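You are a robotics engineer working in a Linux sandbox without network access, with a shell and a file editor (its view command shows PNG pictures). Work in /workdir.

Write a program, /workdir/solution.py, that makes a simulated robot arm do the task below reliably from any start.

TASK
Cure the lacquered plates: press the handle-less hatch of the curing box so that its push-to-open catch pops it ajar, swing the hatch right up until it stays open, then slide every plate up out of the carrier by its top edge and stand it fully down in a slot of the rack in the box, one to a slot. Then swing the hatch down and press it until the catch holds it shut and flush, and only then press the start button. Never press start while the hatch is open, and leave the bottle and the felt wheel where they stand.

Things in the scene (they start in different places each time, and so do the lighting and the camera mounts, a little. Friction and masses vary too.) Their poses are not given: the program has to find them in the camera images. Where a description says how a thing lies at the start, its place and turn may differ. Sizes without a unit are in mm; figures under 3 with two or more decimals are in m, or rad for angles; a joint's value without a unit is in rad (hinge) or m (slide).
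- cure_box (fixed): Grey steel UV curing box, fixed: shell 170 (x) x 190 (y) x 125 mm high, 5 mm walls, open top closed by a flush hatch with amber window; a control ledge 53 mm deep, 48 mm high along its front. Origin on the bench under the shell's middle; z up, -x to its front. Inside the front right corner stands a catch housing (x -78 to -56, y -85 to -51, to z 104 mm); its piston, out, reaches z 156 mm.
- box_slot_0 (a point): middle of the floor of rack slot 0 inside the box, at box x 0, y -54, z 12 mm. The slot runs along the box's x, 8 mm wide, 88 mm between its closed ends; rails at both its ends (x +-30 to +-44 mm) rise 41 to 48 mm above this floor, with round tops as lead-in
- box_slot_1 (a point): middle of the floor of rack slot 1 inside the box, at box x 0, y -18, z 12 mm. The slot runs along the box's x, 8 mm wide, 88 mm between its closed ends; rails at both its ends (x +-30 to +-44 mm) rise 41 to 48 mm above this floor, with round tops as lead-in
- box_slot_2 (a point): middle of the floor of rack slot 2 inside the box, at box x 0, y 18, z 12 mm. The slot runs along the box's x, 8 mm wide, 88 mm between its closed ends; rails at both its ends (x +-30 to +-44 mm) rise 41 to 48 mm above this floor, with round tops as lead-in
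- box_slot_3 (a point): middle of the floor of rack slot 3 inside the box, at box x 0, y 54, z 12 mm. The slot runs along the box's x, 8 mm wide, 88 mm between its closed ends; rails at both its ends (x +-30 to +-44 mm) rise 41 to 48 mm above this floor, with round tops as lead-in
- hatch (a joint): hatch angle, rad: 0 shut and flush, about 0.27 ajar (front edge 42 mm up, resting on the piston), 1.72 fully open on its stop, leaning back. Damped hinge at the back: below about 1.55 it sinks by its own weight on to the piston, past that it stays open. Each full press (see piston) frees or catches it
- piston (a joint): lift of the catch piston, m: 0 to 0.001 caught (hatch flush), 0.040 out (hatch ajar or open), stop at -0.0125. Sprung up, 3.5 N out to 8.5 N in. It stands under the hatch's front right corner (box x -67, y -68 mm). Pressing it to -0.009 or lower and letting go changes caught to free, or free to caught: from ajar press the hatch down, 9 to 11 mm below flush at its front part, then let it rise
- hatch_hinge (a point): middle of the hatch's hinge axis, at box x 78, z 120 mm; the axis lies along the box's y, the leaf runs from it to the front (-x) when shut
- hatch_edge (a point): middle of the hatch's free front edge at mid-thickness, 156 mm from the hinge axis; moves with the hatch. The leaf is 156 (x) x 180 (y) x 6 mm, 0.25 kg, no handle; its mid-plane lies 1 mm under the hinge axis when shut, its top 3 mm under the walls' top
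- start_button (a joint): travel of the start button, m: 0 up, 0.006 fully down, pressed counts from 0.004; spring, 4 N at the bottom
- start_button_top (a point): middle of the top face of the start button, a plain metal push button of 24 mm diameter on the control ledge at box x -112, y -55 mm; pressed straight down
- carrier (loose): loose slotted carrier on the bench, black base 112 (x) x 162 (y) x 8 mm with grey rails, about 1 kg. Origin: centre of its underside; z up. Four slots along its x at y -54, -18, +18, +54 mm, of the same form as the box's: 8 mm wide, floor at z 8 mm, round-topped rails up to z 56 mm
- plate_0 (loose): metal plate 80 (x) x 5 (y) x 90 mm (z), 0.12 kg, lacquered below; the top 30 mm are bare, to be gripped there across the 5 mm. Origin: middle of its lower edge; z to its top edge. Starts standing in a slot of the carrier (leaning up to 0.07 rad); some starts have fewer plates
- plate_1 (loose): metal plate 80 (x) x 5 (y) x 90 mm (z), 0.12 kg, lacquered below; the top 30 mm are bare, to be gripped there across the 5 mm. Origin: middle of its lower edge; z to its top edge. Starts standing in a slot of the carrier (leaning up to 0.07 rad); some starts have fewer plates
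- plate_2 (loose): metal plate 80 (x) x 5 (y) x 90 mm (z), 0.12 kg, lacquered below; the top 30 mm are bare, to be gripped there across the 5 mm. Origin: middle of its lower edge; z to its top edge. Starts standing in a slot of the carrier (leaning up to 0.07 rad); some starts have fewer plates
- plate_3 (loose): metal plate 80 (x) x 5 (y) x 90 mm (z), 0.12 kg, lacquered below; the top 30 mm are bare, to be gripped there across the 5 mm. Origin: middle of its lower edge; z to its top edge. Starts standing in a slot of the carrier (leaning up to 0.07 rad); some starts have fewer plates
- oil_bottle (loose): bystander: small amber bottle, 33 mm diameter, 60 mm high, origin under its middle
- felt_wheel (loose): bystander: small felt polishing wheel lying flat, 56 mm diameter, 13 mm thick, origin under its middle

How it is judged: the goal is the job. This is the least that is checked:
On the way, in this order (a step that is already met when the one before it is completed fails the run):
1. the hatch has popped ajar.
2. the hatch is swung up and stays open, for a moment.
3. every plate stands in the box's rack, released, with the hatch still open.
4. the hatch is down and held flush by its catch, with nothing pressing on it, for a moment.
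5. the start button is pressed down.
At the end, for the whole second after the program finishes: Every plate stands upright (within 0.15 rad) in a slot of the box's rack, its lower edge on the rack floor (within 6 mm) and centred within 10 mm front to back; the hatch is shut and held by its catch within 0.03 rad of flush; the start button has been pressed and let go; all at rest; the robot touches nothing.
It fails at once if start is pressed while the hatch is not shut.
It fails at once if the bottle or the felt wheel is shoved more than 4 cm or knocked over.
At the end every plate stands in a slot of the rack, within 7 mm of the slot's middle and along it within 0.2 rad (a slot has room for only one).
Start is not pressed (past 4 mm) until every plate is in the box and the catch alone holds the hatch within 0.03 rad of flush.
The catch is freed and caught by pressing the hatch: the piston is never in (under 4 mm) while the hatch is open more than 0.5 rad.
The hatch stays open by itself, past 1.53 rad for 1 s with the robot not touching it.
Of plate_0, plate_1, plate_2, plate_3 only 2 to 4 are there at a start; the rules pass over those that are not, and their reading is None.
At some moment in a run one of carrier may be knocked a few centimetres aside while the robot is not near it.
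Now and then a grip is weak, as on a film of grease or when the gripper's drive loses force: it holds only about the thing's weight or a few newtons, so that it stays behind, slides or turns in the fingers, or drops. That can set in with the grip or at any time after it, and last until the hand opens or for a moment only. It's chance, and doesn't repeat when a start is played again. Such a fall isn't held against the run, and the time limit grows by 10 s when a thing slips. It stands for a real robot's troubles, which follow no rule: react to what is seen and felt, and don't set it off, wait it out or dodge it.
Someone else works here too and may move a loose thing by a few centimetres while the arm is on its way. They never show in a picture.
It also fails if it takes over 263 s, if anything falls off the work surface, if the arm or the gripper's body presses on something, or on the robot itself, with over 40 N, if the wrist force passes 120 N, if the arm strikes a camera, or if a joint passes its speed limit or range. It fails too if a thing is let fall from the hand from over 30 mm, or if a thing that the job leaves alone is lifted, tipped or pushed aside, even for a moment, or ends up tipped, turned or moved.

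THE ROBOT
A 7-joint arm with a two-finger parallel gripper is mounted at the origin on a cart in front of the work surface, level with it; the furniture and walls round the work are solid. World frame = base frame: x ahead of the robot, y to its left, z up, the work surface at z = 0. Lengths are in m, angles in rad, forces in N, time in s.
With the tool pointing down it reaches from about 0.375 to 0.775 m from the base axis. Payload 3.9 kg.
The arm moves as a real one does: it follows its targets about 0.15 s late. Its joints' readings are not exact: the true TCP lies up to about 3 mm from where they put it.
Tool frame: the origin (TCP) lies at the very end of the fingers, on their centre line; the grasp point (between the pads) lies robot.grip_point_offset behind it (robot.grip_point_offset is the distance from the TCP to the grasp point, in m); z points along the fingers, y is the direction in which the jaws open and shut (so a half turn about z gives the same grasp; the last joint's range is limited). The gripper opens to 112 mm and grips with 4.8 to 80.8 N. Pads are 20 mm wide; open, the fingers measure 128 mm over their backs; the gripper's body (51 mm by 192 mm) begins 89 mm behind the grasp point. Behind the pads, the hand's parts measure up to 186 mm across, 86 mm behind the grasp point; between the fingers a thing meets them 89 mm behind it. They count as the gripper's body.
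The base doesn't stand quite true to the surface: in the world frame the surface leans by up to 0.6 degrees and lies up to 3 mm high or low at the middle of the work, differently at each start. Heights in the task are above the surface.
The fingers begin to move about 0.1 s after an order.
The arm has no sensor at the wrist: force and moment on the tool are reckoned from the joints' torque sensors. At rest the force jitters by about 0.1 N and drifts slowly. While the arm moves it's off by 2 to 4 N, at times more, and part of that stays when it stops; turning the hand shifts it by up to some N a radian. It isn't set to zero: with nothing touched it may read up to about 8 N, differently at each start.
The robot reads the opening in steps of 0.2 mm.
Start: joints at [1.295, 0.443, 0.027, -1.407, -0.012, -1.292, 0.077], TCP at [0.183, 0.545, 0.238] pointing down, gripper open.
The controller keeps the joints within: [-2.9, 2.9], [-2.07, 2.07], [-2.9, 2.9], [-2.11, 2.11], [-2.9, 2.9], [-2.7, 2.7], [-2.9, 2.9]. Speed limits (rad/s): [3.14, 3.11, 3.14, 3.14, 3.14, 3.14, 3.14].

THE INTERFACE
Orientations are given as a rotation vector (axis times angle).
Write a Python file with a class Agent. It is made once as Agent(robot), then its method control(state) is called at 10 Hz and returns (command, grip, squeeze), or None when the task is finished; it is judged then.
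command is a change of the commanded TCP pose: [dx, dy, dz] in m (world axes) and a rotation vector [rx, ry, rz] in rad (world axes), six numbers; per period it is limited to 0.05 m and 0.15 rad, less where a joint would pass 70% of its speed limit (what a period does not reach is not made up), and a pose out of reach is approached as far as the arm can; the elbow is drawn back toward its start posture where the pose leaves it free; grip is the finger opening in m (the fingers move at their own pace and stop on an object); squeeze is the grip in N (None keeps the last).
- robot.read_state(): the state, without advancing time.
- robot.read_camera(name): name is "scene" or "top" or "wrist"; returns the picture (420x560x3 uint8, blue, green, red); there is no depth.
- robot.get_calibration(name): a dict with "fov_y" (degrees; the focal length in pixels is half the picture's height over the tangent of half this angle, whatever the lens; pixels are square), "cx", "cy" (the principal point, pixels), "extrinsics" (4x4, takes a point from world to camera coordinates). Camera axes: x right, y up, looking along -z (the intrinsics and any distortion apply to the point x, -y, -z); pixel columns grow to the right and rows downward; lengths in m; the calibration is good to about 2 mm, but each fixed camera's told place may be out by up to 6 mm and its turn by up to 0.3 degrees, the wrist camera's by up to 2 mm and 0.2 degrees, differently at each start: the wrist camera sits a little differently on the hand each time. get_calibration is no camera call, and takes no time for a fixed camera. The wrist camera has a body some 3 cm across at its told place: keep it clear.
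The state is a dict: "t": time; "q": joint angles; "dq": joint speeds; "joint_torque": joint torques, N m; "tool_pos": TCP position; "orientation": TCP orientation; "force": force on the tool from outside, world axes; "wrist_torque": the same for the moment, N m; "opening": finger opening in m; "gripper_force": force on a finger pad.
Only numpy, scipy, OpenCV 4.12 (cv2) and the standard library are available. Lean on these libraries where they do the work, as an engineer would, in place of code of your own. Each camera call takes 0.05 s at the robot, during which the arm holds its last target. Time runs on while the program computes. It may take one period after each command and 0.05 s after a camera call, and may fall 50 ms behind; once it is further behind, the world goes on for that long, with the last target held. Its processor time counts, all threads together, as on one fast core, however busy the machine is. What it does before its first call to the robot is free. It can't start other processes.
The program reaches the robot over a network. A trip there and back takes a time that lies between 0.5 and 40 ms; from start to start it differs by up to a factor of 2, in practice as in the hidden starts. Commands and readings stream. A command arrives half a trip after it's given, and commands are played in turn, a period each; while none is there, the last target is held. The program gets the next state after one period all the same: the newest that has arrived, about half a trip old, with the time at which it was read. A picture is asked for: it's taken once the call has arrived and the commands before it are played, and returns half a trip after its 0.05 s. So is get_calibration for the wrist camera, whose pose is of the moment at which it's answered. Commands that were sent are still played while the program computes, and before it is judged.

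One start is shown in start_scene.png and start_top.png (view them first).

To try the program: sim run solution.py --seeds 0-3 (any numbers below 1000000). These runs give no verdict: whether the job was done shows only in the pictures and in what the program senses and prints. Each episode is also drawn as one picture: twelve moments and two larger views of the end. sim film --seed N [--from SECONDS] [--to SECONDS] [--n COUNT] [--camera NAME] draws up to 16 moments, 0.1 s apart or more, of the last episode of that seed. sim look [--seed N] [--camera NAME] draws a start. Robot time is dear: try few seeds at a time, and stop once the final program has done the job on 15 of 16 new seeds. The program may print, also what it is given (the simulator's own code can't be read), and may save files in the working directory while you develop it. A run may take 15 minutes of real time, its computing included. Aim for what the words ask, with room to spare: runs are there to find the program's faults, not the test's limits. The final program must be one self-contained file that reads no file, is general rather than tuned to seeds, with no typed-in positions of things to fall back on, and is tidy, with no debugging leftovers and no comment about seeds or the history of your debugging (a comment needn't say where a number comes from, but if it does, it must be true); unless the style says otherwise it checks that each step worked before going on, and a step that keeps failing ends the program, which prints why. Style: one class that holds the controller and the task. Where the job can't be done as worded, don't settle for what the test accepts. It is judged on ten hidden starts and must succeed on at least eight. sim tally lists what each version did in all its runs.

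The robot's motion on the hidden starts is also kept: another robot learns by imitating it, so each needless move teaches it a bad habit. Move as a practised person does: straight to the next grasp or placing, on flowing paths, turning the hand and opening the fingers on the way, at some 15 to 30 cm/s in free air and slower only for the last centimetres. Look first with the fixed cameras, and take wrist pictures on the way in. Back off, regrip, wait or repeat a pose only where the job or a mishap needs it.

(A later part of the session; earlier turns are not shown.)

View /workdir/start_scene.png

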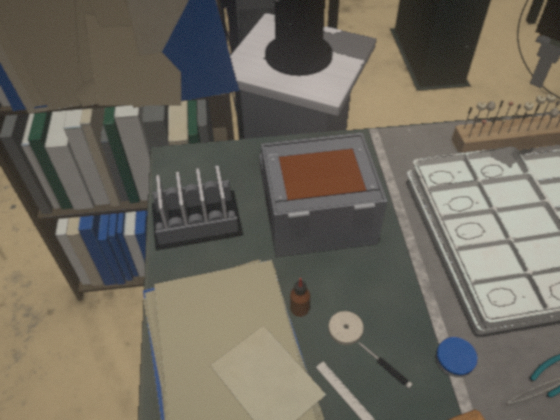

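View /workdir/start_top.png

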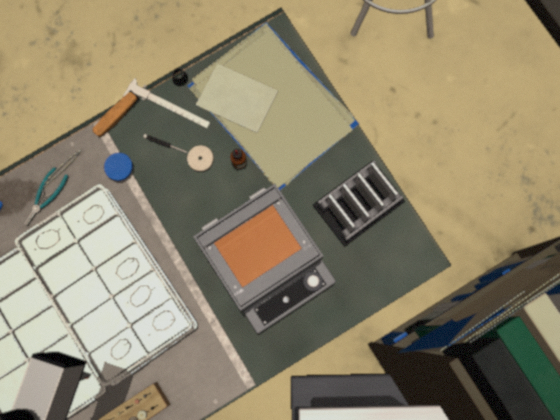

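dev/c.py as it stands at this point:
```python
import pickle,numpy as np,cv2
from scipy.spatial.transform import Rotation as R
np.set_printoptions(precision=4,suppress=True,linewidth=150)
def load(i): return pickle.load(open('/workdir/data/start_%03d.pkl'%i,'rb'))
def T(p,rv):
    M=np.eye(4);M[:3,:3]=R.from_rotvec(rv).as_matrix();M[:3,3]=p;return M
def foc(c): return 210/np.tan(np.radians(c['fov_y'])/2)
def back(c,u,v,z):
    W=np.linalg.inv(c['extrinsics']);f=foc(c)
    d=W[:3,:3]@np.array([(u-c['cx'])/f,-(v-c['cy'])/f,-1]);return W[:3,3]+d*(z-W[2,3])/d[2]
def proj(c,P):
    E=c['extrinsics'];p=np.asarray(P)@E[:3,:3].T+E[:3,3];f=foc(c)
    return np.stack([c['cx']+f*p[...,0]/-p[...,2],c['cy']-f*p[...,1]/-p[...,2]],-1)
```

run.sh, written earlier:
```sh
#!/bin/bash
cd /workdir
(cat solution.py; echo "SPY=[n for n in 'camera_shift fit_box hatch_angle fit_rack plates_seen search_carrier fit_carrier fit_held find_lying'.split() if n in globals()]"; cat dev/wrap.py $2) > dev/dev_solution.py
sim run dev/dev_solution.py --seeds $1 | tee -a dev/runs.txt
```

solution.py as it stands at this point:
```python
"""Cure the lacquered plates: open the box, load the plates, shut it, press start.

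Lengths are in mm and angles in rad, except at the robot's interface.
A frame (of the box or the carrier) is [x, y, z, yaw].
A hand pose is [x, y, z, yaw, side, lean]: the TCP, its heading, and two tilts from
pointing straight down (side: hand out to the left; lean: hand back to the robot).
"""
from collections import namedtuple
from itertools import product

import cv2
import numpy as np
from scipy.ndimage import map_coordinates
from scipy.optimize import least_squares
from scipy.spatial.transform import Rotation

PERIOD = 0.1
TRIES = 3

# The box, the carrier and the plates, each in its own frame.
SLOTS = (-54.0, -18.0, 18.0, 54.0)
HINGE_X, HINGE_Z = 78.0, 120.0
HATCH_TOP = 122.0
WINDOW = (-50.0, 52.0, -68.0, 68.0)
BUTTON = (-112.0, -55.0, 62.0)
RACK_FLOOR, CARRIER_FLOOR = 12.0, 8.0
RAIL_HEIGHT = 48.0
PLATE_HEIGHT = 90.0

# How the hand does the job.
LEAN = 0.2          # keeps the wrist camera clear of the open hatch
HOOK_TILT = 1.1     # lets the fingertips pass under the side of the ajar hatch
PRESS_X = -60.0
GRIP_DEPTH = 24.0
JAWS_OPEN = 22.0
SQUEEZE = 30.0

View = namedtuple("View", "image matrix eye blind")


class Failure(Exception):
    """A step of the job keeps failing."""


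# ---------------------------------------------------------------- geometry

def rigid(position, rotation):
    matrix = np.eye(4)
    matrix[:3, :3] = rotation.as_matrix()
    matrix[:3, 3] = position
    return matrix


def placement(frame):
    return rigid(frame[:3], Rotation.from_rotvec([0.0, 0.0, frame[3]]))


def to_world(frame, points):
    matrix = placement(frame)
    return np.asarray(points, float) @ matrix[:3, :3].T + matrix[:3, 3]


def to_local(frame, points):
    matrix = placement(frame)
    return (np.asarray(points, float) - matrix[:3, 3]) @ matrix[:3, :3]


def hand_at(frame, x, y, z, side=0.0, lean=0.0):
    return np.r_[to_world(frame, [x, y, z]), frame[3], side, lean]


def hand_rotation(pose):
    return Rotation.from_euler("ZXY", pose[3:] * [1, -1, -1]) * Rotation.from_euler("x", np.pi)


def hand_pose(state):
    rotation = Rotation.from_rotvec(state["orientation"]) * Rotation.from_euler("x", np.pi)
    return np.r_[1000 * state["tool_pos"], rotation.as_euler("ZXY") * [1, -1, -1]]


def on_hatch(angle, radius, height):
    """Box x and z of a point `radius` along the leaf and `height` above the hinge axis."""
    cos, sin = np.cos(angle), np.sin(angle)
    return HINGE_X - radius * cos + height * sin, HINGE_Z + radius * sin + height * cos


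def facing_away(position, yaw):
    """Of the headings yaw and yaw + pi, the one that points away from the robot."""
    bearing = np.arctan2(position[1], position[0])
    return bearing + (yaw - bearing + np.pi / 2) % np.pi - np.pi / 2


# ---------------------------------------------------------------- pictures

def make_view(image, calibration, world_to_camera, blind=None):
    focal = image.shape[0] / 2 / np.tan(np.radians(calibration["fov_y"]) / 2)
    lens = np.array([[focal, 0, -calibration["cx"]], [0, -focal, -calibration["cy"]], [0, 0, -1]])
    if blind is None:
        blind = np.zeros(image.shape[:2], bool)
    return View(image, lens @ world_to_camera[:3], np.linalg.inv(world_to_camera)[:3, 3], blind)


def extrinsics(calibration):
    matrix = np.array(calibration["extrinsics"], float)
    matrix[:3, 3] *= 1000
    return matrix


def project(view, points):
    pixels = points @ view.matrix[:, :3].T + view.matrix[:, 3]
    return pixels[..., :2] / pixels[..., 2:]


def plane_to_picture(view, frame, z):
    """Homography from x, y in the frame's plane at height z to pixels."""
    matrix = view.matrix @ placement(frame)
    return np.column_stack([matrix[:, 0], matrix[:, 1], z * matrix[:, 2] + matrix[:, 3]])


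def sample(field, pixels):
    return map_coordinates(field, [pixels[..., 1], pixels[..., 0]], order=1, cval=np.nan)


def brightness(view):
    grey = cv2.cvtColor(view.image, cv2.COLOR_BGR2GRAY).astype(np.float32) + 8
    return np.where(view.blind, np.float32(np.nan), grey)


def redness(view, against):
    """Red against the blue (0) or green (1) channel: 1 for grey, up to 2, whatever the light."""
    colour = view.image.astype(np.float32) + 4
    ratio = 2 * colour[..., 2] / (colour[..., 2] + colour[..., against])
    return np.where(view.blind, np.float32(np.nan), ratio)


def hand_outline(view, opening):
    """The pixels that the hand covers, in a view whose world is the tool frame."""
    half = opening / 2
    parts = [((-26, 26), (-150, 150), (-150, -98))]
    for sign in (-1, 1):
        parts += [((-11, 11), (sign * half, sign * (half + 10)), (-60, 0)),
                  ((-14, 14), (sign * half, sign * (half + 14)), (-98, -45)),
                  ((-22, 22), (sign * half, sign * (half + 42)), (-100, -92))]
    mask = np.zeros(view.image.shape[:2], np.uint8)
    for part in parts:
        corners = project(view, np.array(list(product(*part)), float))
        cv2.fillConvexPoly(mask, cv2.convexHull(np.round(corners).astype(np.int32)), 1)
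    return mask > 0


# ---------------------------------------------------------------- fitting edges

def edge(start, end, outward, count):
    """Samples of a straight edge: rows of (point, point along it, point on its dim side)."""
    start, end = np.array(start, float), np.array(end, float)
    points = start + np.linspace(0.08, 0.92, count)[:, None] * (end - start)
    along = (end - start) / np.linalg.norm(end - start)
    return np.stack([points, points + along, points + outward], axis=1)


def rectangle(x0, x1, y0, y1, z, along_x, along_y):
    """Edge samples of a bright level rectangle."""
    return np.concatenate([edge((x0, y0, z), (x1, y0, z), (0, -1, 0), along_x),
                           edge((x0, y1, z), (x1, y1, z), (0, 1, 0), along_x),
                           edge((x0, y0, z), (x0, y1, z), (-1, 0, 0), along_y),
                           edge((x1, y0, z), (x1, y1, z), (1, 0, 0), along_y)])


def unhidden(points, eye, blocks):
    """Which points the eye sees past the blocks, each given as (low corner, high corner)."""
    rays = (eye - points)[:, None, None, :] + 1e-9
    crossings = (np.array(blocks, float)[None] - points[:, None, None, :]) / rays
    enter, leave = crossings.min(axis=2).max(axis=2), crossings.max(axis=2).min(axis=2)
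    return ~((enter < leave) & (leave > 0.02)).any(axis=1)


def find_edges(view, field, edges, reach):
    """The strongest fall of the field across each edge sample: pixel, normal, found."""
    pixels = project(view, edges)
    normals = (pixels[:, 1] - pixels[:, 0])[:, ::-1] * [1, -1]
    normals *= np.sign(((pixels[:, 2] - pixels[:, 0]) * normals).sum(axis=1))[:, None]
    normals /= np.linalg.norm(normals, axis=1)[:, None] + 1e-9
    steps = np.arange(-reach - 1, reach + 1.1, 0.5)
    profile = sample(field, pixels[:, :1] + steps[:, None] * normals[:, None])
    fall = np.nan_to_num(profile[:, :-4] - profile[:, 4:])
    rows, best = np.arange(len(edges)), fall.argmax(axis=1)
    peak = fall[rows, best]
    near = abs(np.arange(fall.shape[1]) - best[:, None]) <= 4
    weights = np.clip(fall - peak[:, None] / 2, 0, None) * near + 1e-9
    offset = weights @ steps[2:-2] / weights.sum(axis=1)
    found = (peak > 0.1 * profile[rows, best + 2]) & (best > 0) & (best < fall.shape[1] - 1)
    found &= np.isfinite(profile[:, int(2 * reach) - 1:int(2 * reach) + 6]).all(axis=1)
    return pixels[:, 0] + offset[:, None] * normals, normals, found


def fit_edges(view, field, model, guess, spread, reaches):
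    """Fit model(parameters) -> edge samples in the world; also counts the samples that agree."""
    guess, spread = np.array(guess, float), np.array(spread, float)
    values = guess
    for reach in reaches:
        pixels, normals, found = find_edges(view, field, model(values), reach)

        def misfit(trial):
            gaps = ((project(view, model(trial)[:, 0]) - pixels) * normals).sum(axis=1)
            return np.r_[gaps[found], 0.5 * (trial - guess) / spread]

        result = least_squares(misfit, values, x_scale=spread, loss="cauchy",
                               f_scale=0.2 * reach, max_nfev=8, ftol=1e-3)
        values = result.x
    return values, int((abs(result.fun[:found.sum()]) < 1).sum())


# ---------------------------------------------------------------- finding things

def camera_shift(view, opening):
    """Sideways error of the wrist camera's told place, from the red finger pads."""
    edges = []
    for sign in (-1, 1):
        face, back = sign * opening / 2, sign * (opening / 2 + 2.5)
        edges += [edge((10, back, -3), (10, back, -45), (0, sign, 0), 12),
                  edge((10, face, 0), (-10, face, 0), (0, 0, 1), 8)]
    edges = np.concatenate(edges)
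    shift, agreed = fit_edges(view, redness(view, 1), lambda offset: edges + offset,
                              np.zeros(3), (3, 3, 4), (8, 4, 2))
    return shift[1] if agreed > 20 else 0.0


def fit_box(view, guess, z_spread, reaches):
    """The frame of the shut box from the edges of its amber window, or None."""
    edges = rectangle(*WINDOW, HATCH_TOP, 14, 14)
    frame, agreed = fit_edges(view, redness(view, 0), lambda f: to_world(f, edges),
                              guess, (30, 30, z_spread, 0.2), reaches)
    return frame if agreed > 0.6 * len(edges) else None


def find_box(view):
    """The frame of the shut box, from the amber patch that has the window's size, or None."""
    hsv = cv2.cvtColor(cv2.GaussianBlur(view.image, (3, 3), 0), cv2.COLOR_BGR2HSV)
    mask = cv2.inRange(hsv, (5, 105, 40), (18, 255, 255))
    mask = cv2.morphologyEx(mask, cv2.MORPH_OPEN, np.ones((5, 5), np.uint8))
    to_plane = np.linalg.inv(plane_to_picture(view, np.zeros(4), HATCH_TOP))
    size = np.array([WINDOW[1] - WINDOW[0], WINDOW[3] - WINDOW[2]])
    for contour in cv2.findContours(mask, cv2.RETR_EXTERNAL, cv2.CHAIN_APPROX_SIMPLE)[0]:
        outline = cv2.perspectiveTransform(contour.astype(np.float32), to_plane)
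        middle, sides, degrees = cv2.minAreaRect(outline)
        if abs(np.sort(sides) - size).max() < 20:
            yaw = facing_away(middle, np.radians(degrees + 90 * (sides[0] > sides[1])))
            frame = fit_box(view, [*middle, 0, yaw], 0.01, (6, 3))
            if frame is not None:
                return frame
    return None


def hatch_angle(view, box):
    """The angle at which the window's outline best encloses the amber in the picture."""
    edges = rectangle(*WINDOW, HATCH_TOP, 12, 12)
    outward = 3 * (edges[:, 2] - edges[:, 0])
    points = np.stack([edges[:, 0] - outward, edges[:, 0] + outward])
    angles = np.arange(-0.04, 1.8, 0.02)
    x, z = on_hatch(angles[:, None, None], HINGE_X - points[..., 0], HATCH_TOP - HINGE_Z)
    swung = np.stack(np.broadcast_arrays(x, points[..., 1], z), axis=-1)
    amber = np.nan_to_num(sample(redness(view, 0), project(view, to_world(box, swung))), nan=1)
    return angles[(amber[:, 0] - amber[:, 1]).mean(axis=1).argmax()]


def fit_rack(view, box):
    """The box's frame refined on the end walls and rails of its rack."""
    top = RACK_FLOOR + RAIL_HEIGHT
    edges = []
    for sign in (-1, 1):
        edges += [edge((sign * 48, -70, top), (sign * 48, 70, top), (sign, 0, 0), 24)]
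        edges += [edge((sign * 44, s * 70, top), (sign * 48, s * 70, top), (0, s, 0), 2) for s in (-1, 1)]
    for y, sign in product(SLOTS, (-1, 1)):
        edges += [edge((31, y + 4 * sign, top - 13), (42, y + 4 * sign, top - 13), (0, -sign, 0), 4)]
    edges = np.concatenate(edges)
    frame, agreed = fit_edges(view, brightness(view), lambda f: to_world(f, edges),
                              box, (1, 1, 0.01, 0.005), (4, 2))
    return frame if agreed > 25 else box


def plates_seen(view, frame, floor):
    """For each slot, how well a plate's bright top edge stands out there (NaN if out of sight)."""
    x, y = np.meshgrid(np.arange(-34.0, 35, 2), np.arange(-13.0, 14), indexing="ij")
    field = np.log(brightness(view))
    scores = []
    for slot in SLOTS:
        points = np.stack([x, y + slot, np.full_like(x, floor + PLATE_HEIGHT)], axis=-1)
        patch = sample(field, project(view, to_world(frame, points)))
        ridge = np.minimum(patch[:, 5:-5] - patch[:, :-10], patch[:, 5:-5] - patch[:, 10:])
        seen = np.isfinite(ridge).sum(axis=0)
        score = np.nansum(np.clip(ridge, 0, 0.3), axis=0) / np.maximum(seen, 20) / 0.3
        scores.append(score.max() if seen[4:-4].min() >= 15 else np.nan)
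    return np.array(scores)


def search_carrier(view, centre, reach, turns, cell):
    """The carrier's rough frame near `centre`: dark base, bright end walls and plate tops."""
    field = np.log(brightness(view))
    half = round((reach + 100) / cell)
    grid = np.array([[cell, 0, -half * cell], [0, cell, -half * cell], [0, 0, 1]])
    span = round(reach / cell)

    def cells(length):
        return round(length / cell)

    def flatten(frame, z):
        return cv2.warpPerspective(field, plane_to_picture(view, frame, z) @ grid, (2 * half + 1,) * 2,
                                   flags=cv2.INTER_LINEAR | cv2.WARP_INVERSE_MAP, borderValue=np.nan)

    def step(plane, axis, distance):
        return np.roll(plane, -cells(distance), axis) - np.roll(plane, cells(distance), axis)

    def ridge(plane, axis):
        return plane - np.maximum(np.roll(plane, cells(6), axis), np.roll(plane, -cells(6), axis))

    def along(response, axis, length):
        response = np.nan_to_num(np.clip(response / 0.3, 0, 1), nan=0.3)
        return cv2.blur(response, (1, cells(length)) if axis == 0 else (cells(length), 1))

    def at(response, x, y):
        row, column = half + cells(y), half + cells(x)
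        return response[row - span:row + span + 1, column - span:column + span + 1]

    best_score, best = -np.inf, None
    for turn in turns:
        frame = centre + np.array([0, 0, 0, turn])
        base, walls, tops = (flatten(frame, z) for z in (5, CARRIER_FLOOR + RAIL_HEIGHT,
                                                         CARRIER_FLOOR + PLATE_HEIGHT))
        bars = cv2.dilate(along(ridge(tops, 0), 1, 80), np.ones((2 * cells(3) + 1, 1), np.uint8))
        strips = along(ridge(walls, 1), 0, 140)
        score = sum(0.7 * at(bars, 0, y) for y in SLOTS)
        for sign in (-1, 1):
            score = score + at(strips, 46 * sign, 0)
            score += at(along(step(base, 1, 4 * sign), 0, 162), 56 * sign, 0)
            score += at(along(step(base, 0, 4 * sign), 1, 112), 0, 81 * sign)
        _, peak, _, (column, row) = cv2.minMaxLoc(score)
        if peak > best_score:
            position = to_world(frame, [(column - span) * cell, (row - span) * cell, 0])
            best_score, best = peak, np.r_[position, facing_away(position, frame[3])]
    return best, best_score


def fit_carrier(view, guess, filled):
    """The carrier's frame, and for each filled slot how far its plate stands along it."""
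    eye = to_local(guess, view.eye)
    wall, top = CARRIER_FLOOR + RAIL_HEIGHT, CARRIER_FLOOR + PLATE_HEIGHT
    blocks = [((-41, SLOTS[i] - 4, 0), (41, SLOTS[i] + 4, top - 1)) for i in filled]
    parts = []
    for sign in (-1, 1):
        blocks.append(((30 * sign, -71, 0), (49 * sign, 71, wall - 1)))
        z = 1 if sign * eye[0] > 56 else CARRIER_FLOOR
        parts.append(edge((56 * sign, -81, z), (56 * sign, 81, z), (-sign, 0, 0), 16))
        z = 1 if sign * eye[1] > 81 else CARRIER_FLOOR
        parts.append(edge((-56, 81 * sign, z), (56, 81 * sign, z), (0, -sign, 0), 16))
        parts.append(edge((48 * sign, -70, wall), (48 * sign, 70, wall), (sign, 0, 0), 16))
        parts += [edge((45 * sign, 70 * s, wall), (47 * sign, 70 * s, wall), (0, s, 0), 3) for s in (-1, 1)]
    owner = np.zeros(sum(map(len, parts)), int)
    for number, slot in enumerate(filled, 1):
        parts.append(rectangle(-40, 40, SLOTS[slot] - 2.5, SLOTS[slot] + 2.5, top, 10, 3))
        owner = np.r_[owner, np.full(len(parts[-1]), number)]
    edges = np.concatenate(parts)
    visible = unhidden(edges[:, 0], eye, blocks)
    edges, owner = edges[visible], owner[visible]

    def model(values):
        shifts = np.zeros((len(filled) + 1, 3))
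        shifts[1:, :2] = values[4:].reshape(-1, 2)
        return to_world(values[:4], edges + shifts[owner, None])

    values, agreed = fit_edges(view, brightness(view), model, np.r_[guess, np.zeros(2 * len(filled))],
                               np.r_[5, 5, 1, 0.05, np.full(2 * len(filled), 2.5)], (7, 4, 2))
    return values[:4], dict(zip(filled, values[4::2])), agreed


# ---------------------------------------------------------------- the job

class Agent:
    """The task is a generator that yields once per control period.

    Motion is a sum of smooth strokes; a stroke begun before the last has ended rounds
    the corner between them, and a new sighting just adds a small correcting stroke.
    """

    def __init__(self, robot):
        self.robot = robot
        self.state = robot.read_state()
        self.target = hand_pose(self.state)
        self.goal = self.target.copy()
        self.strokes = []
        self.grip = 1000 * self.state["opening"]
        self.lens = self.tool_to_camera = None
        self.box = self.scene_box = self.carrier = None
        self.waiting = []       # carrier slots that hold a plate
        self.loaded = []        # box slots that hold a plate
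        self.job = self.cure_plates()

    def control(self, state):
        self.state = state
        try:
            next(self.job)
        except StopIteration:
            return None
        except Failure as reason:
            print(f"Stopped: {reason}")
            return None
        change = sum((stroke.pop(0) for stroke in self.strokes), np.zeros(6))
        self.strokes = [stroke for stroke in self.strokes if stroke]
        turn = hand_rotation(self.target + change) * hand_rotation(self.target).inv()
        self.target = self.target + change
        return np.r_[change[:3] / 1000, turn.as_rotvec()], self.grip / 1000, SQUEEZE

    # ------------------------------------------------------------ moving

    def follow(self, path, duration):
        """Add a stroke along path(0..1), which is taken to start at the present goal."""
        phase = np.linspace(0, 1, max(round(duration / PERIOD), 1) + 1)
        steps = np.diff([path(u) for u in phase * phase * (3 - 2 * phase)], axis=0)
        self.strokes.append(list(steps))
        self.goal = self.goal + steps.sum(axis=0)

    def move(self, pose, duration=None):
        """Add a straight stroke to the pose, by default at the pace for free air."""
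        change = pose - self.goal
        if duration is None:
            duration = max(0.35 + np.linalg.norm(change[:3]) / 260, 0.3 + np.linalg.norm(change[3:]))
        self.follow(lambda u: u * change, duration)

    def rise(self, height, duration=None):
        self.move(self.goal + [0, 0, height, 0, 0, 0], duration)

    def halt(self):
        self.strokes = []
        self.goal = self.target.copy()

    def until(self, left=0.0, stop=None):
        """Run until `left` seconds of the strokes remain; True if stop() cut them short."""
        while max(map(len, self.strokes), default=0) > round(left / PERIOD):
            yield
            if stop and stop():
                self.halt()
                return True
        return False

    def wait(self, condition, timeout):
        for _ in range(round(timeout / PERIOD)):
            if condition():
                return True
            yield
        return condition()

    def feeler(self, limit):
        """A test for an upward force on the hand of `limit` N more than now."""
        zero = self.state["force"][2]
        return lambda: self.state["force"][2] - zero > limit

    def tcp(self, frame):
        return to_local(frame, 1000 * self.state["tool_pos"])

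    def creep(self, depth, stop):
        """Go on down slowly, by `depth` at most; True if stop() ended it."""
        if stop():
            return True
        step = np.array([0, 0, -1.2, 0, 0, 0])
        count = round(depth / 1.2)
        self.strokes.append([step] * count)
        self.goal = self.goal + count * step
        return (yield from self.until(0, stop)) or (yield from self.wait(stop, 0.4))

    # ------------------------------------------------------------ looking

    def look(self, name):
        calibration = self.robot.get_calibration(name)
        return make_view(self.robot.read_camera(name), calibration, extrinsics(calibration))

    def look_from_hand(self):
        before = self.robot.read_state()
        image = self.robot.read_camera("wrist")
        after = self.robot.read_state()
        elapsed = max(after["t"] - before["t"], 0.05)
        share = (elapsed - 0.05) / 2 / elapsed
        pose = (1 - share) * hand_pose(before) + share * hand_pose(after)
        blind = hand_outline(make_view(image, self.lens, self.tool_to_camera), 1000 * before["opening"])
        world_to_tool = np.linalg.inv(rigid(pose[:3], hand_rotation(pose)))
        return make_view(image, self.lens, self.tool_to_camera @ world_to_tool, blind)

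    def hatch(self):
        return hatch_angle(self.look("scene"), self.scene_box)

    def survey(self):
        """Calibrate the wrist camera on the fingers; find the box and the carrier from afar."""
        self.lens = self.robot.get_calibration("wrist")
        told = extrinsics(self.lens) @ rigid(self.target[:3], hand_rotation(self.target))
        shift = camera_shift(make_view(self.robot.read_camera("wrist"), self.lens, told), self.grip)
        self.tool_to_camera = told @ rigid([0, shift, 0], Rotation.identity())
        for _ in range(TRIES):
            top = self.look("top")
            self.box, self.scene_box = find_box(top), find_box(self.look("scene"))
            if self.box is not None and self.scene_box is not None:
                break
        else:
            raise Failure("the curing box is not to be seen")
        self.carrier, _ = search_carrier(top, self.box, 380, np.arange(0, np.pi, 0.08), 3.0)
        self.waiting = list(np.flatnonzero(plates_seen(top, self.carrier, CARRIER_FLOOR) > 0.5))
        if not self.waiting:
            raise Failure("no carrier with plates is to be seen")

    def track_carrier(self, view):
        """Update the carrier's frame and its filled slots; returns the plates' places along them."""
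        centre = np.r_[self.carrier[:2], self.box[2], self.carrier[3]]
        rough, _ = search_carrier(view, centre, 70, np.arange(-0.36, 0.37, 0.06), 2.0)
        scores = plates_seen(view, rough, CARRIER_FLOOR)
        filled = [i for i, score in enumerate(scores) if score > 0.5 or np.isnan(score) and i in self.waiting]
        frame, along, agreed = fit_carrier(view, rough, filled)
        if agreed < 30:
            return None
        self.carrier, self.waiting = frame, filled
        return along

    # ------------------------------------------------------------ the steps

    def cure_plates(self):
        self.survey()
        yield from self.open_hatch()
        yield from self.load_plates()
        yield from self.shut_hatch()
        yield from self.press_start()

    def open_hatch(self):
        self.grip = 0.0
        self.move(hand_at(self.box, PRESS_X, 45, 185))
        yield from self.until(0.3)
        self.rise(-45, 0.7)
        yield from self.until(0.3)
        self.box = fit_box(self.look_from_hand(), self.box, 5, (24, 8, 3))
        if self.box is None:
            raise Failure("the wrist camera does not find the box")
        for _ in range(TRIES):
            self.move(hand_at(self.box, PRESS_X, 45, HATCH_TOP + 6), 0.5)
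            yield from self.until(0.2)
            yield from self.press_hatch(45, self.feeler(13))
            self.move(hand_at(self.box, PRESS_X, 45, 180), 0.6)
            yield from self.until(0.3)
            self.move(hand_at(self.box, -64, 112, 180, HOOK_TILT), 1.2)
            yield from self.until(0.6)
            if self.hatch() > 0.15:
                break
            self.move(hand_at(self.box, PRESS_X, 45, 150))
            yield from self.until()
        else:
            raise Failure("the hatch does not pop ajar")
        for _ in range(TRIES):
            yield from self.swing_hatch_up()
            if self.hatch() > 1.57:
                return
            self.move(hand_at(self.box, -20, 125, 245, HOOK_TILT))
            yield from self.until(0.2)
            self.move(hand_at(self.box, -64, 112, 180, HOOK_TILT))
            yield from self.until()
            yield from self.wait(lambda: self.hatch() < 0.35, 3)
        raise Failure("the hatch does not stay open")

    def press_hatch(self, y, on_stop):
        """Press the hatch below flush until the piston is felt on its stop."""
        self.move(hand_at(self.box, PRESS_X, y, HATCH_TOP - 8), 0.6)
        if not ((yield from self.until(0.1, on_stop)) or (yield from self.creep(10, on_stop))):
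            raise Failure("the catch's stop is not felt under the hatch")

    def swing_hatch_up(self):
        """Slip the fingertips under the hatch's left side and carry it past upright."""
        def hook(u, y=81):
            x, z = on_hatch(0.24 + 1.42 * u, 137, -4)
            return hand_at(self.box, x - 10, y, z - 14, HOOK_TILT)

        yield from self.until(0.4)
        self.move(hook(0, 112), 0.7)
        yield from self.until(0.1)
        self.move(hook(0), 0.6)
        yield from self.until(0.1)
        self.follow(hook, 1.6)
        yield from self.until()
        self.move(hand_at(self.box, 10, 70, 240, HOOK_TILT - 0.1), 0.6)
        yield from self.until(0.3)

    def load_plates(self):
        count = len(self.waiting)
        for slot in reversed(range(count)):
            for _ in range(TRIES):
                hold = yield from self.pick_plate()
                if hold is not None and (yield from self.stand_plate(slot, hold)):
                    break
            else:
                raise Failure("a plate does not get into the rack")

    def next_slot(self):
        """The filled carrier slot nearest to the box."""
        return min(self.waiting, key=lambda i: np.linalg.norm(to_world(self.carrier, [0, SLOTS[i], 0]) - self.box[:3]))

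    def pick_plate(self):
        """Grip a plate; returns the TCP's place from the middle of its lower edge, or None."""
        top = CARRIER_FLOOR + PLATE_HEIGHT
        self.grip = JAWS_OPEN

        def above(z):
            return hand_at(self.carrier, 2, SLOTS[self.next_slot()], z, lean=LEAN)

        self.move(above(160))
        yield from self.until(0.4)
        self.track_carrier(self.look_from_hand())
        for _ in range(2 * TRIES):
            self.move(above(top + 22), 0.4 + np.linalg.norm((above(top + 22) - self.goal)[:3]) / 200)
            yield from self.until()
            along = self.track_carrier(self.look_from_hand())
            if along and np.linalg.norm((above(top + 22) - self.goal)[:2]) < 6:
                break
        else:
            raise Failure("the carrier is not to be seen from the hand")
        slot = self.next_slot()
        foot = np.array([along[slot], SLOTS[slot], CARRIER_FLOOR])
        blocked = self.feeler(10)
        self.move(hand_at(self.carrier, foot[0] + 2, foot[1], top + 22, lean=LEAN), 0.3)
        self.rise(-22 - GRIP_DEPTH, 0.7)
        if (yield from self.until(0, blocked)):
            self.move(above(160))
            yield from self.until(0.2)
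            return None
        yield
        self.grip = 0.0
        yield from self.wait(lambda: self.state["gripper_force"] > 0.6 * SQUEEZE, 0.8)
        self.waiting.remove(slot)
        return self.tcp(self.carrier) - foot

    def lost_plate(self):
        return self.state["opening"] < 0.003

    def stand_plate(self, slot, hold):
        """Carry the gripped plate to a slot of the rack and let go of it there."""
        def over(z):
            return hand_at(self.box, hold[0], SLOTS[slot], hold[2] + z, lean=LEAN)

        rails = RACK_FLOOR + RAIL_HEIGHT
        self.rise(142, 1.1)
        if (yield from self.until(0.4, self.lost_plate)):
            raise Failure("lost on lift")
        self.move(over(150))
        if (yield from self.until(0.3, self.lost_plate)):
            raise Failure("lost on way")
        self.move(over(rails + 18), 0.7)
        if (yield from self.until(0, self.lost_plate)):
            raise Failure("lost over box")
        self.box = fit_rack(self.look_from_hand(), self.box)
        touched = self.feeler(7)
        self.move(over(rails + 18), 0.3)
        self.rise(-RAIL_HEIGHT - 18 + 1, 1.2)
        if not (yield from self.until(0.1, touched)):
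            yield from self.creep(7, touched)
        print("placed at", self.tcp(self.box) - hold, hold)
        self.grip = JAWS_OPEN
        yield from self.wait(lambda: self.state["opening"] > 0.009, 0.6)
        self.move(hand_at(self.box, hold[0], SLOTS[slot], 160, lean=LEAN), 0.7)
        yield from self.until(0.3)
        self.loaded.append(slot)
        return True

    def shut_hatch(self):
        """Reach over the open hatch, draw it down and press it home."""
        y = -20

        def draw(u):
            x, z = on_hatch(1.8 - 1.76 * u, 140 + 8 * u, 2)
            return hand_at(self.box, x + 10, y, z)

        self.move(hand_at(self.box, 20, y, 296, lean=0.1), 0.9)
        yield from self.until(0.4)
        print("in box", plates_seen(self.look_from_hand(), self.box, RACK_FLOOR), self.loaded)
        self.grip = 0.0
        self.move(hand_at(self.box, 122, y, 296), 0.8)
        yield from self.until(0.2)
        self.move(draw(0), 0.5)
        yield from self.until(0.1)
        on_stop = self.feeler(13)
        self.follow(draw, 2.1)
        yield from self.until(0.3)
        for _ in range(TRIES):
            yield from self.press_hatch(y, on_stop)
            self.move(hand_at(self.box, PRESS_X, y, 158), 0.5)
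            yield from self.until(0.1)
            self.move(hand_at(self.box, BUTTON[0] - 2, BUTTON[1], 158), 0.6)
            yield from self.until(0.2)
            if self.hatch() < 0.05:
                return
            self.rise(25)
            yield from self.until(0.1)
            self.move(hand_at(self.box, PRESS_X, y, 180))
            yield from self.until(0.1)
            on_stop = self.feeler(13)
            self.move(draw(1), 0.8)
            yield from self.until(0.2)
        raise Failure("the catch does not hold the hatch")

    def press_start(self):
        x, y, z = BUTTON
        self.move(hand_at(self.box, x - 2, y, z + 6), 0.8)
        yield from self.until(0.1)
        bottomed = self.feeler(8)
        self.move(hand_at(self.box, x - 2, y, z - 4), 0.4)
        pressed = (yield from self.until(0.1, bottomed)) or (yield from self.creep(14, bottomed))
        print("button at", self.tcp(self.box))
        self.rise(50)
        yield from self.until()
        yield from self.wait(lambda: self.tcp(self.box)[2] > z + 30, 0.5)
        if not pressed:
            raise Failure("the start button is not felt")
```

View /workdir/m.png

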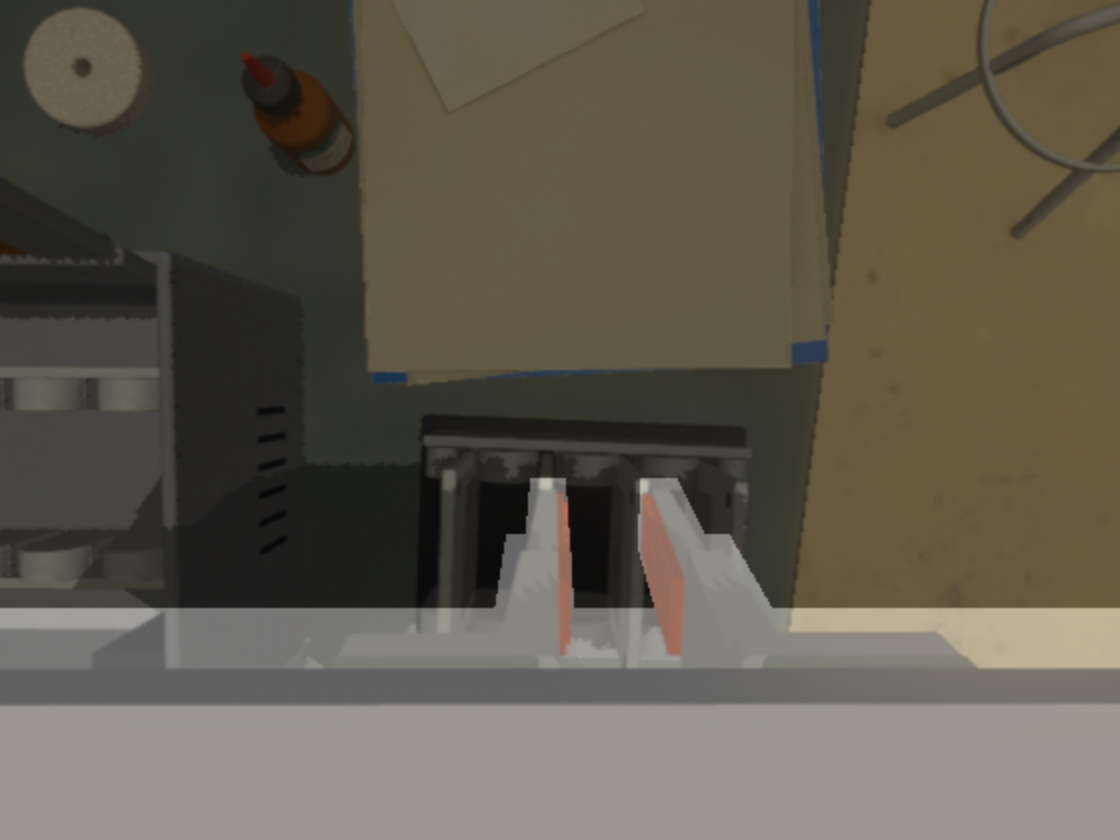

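```bash
cd /workdir; python3 - <<'E'
s=open('solution.py').read()
s=s.replace("(-150, 150), (-150, -98))]","(-150, 150), (-150, -111))]").replace("((-22, 22), (sign * half, sign * (half + 42)), (-100, -92))","((-22, 22), (sign * half, sign * (half + 42)), (-111, -97))")
a=s.index("    def track_carrier");b=s.index("    # ------------------------------------------------------------ the steps")
s=s[:a]+'''    def spot_carrier(self):
        """Update the carrier's rough frame and its filled slots from the scene camera."""
        view = self.look("scene")
        bias = np.r_[self.scene_box[:3] - self.box[:3], 0]
        centre = np.r_[self.carrier[:2], self.box[2], self.carrier[3]] + bias
        frame, _ = search_carrier(view, centre, 80, np.arange(-0.42, 0.43, 0.06), 2.0)
        self.carrier = frame - bias
        self.waiting = list(np.flatnonzero(plates_seen(view, frame, CARRIER_FLOOR) > 0.5))

    def measure_carrier(self):
        """Refine the carrier's frame from the hand; returns the plates' places along their slots."""
        view = self.look_from_hand()
        rough, _ = search_carrier(view, self.carrier, 60, np.arange(-0.24, 0.25, 0.04), 2.0)
        frame, along, agreed = fit_carrier(view, rough, self.waiting)
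        if agreed < 30:
            return None
        self.carrier = frame
        return along

'''+s[b:]
s=s.replace('''        yield from self.until(0.4)
        self.track_carrier(self.look_from_hand())
        for _ in range(2 * TRIES):
''','''        yield from self.until(0.5)
        for _ in range(2 * TRIES):
            self.spot_carrier()
''').replace("along = self.track_carrier(self.look_from_hand())","along = self.measure_carrier()").replace("self.goal)[:2]) < 6","self.goal)[:2]) < 8")
open('solution.py','w').write(s)
E
cd dev; cat > a.py <<'E'
import sys,time;sys.path.insert(0,'..')
from solution import *
from c import load
np.set_printoptions(precision=2,suppress=True,linewidth=170)
for i in range(12):
  d=load(i);V={n:make_view(*d[n],extrinsics(d[n][1])) for n in('top','scene')}
  b=find_box(V['top']);sb=find_box(V['scene']);t=time.time()
  c,s=search_carrier(V['top'],b,380,np.arange(0,np.pi,.08),3.);t=time.time()
  c2,s2=search_carrier(V['scene'],c+sb-b,80,np.arange(-.42,.43,.06),2.);t=time.time()-t
  print(c2-(sb-b)-c,round(s2,2),plates_seen(V['top'],c,8),plates_seen(V['scene'],c2,8),round(t,3))
E
python3 a.py; ./run.sh 1
```

```text
[17.52  9.86 -0.    0.  ] 6.11 [1. 1. 1. 1.] [0.95 1.   1.   0.96] 0.028
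[ 7.01  3.85  0.   -0.  ] 5.09 [1.   0.08 1.   1.  ] [1.   0.03 1.   1.  ] 0.039
[ 4.46 -0.35 -0.   -0.06] 5.0 [1.   0.98 0.99 0.02] [1.   0.97 0.98 0.04] 0.031
[10.1   1.42  0.   -0.  ] 5.27 [0.15 1.   1.   1.  ] [0.06 1.   1.   1.  ] 0.032
[11.43  3.65  0.   -0.  ] 6.0 [1. 1. 1. 1.] [0.97 1.   1.   1.  ] 0.034
[-1.04  3.86  0.    0.  ] 5.32 [1. 1. 1. 1.] [1. 1. 1. 1.] 0.028
[ 8.77  1.77  0.   -0.  ] 5.37 [1.   0.03 0.99 1.  ] [1.   0.04 1.   1.  ] 0.029
[ 3.96  4.93  0.   -0.06] 5.51 [1.   1.   1.   0.06] [1.   1.   1.   0.11] 0.029
[6.18 1.33 0.   0.  ] 5.51 [1.   0.08 0.96 0.98] [1.   0.04 1.   1.  ] 0.03
[ 9.58  2.85 -0.    0.  ] 5.17 [0.2 1.  1.  1. ] [0.08 0.99 0.99 1.  ] 0.029
[7.92 2.31 0.   0.06] 4.76 [1.   1.   1.   0.03] [0.99 1.   1.   0.03] 0.029
[ 2.1 -3.4  0.   0. ] 5.68 [1. 1. 1. 1.] [1. 1. 1. 1.] 0.03
seed 1: ran (13.62 s, 0.48 s of it while the program computed)
  peaks (forces smoothed over 0.04 s; joint_speed as a share of its limit): {'wrist_N': 26.05, 'joint_speed': 0.49}
  printed:
    id 35785
    Stopped: the carrier is not to be seen from the hand
seed 1 drawn, picture: /workdir/pics/film_14_1.png
1 run
```

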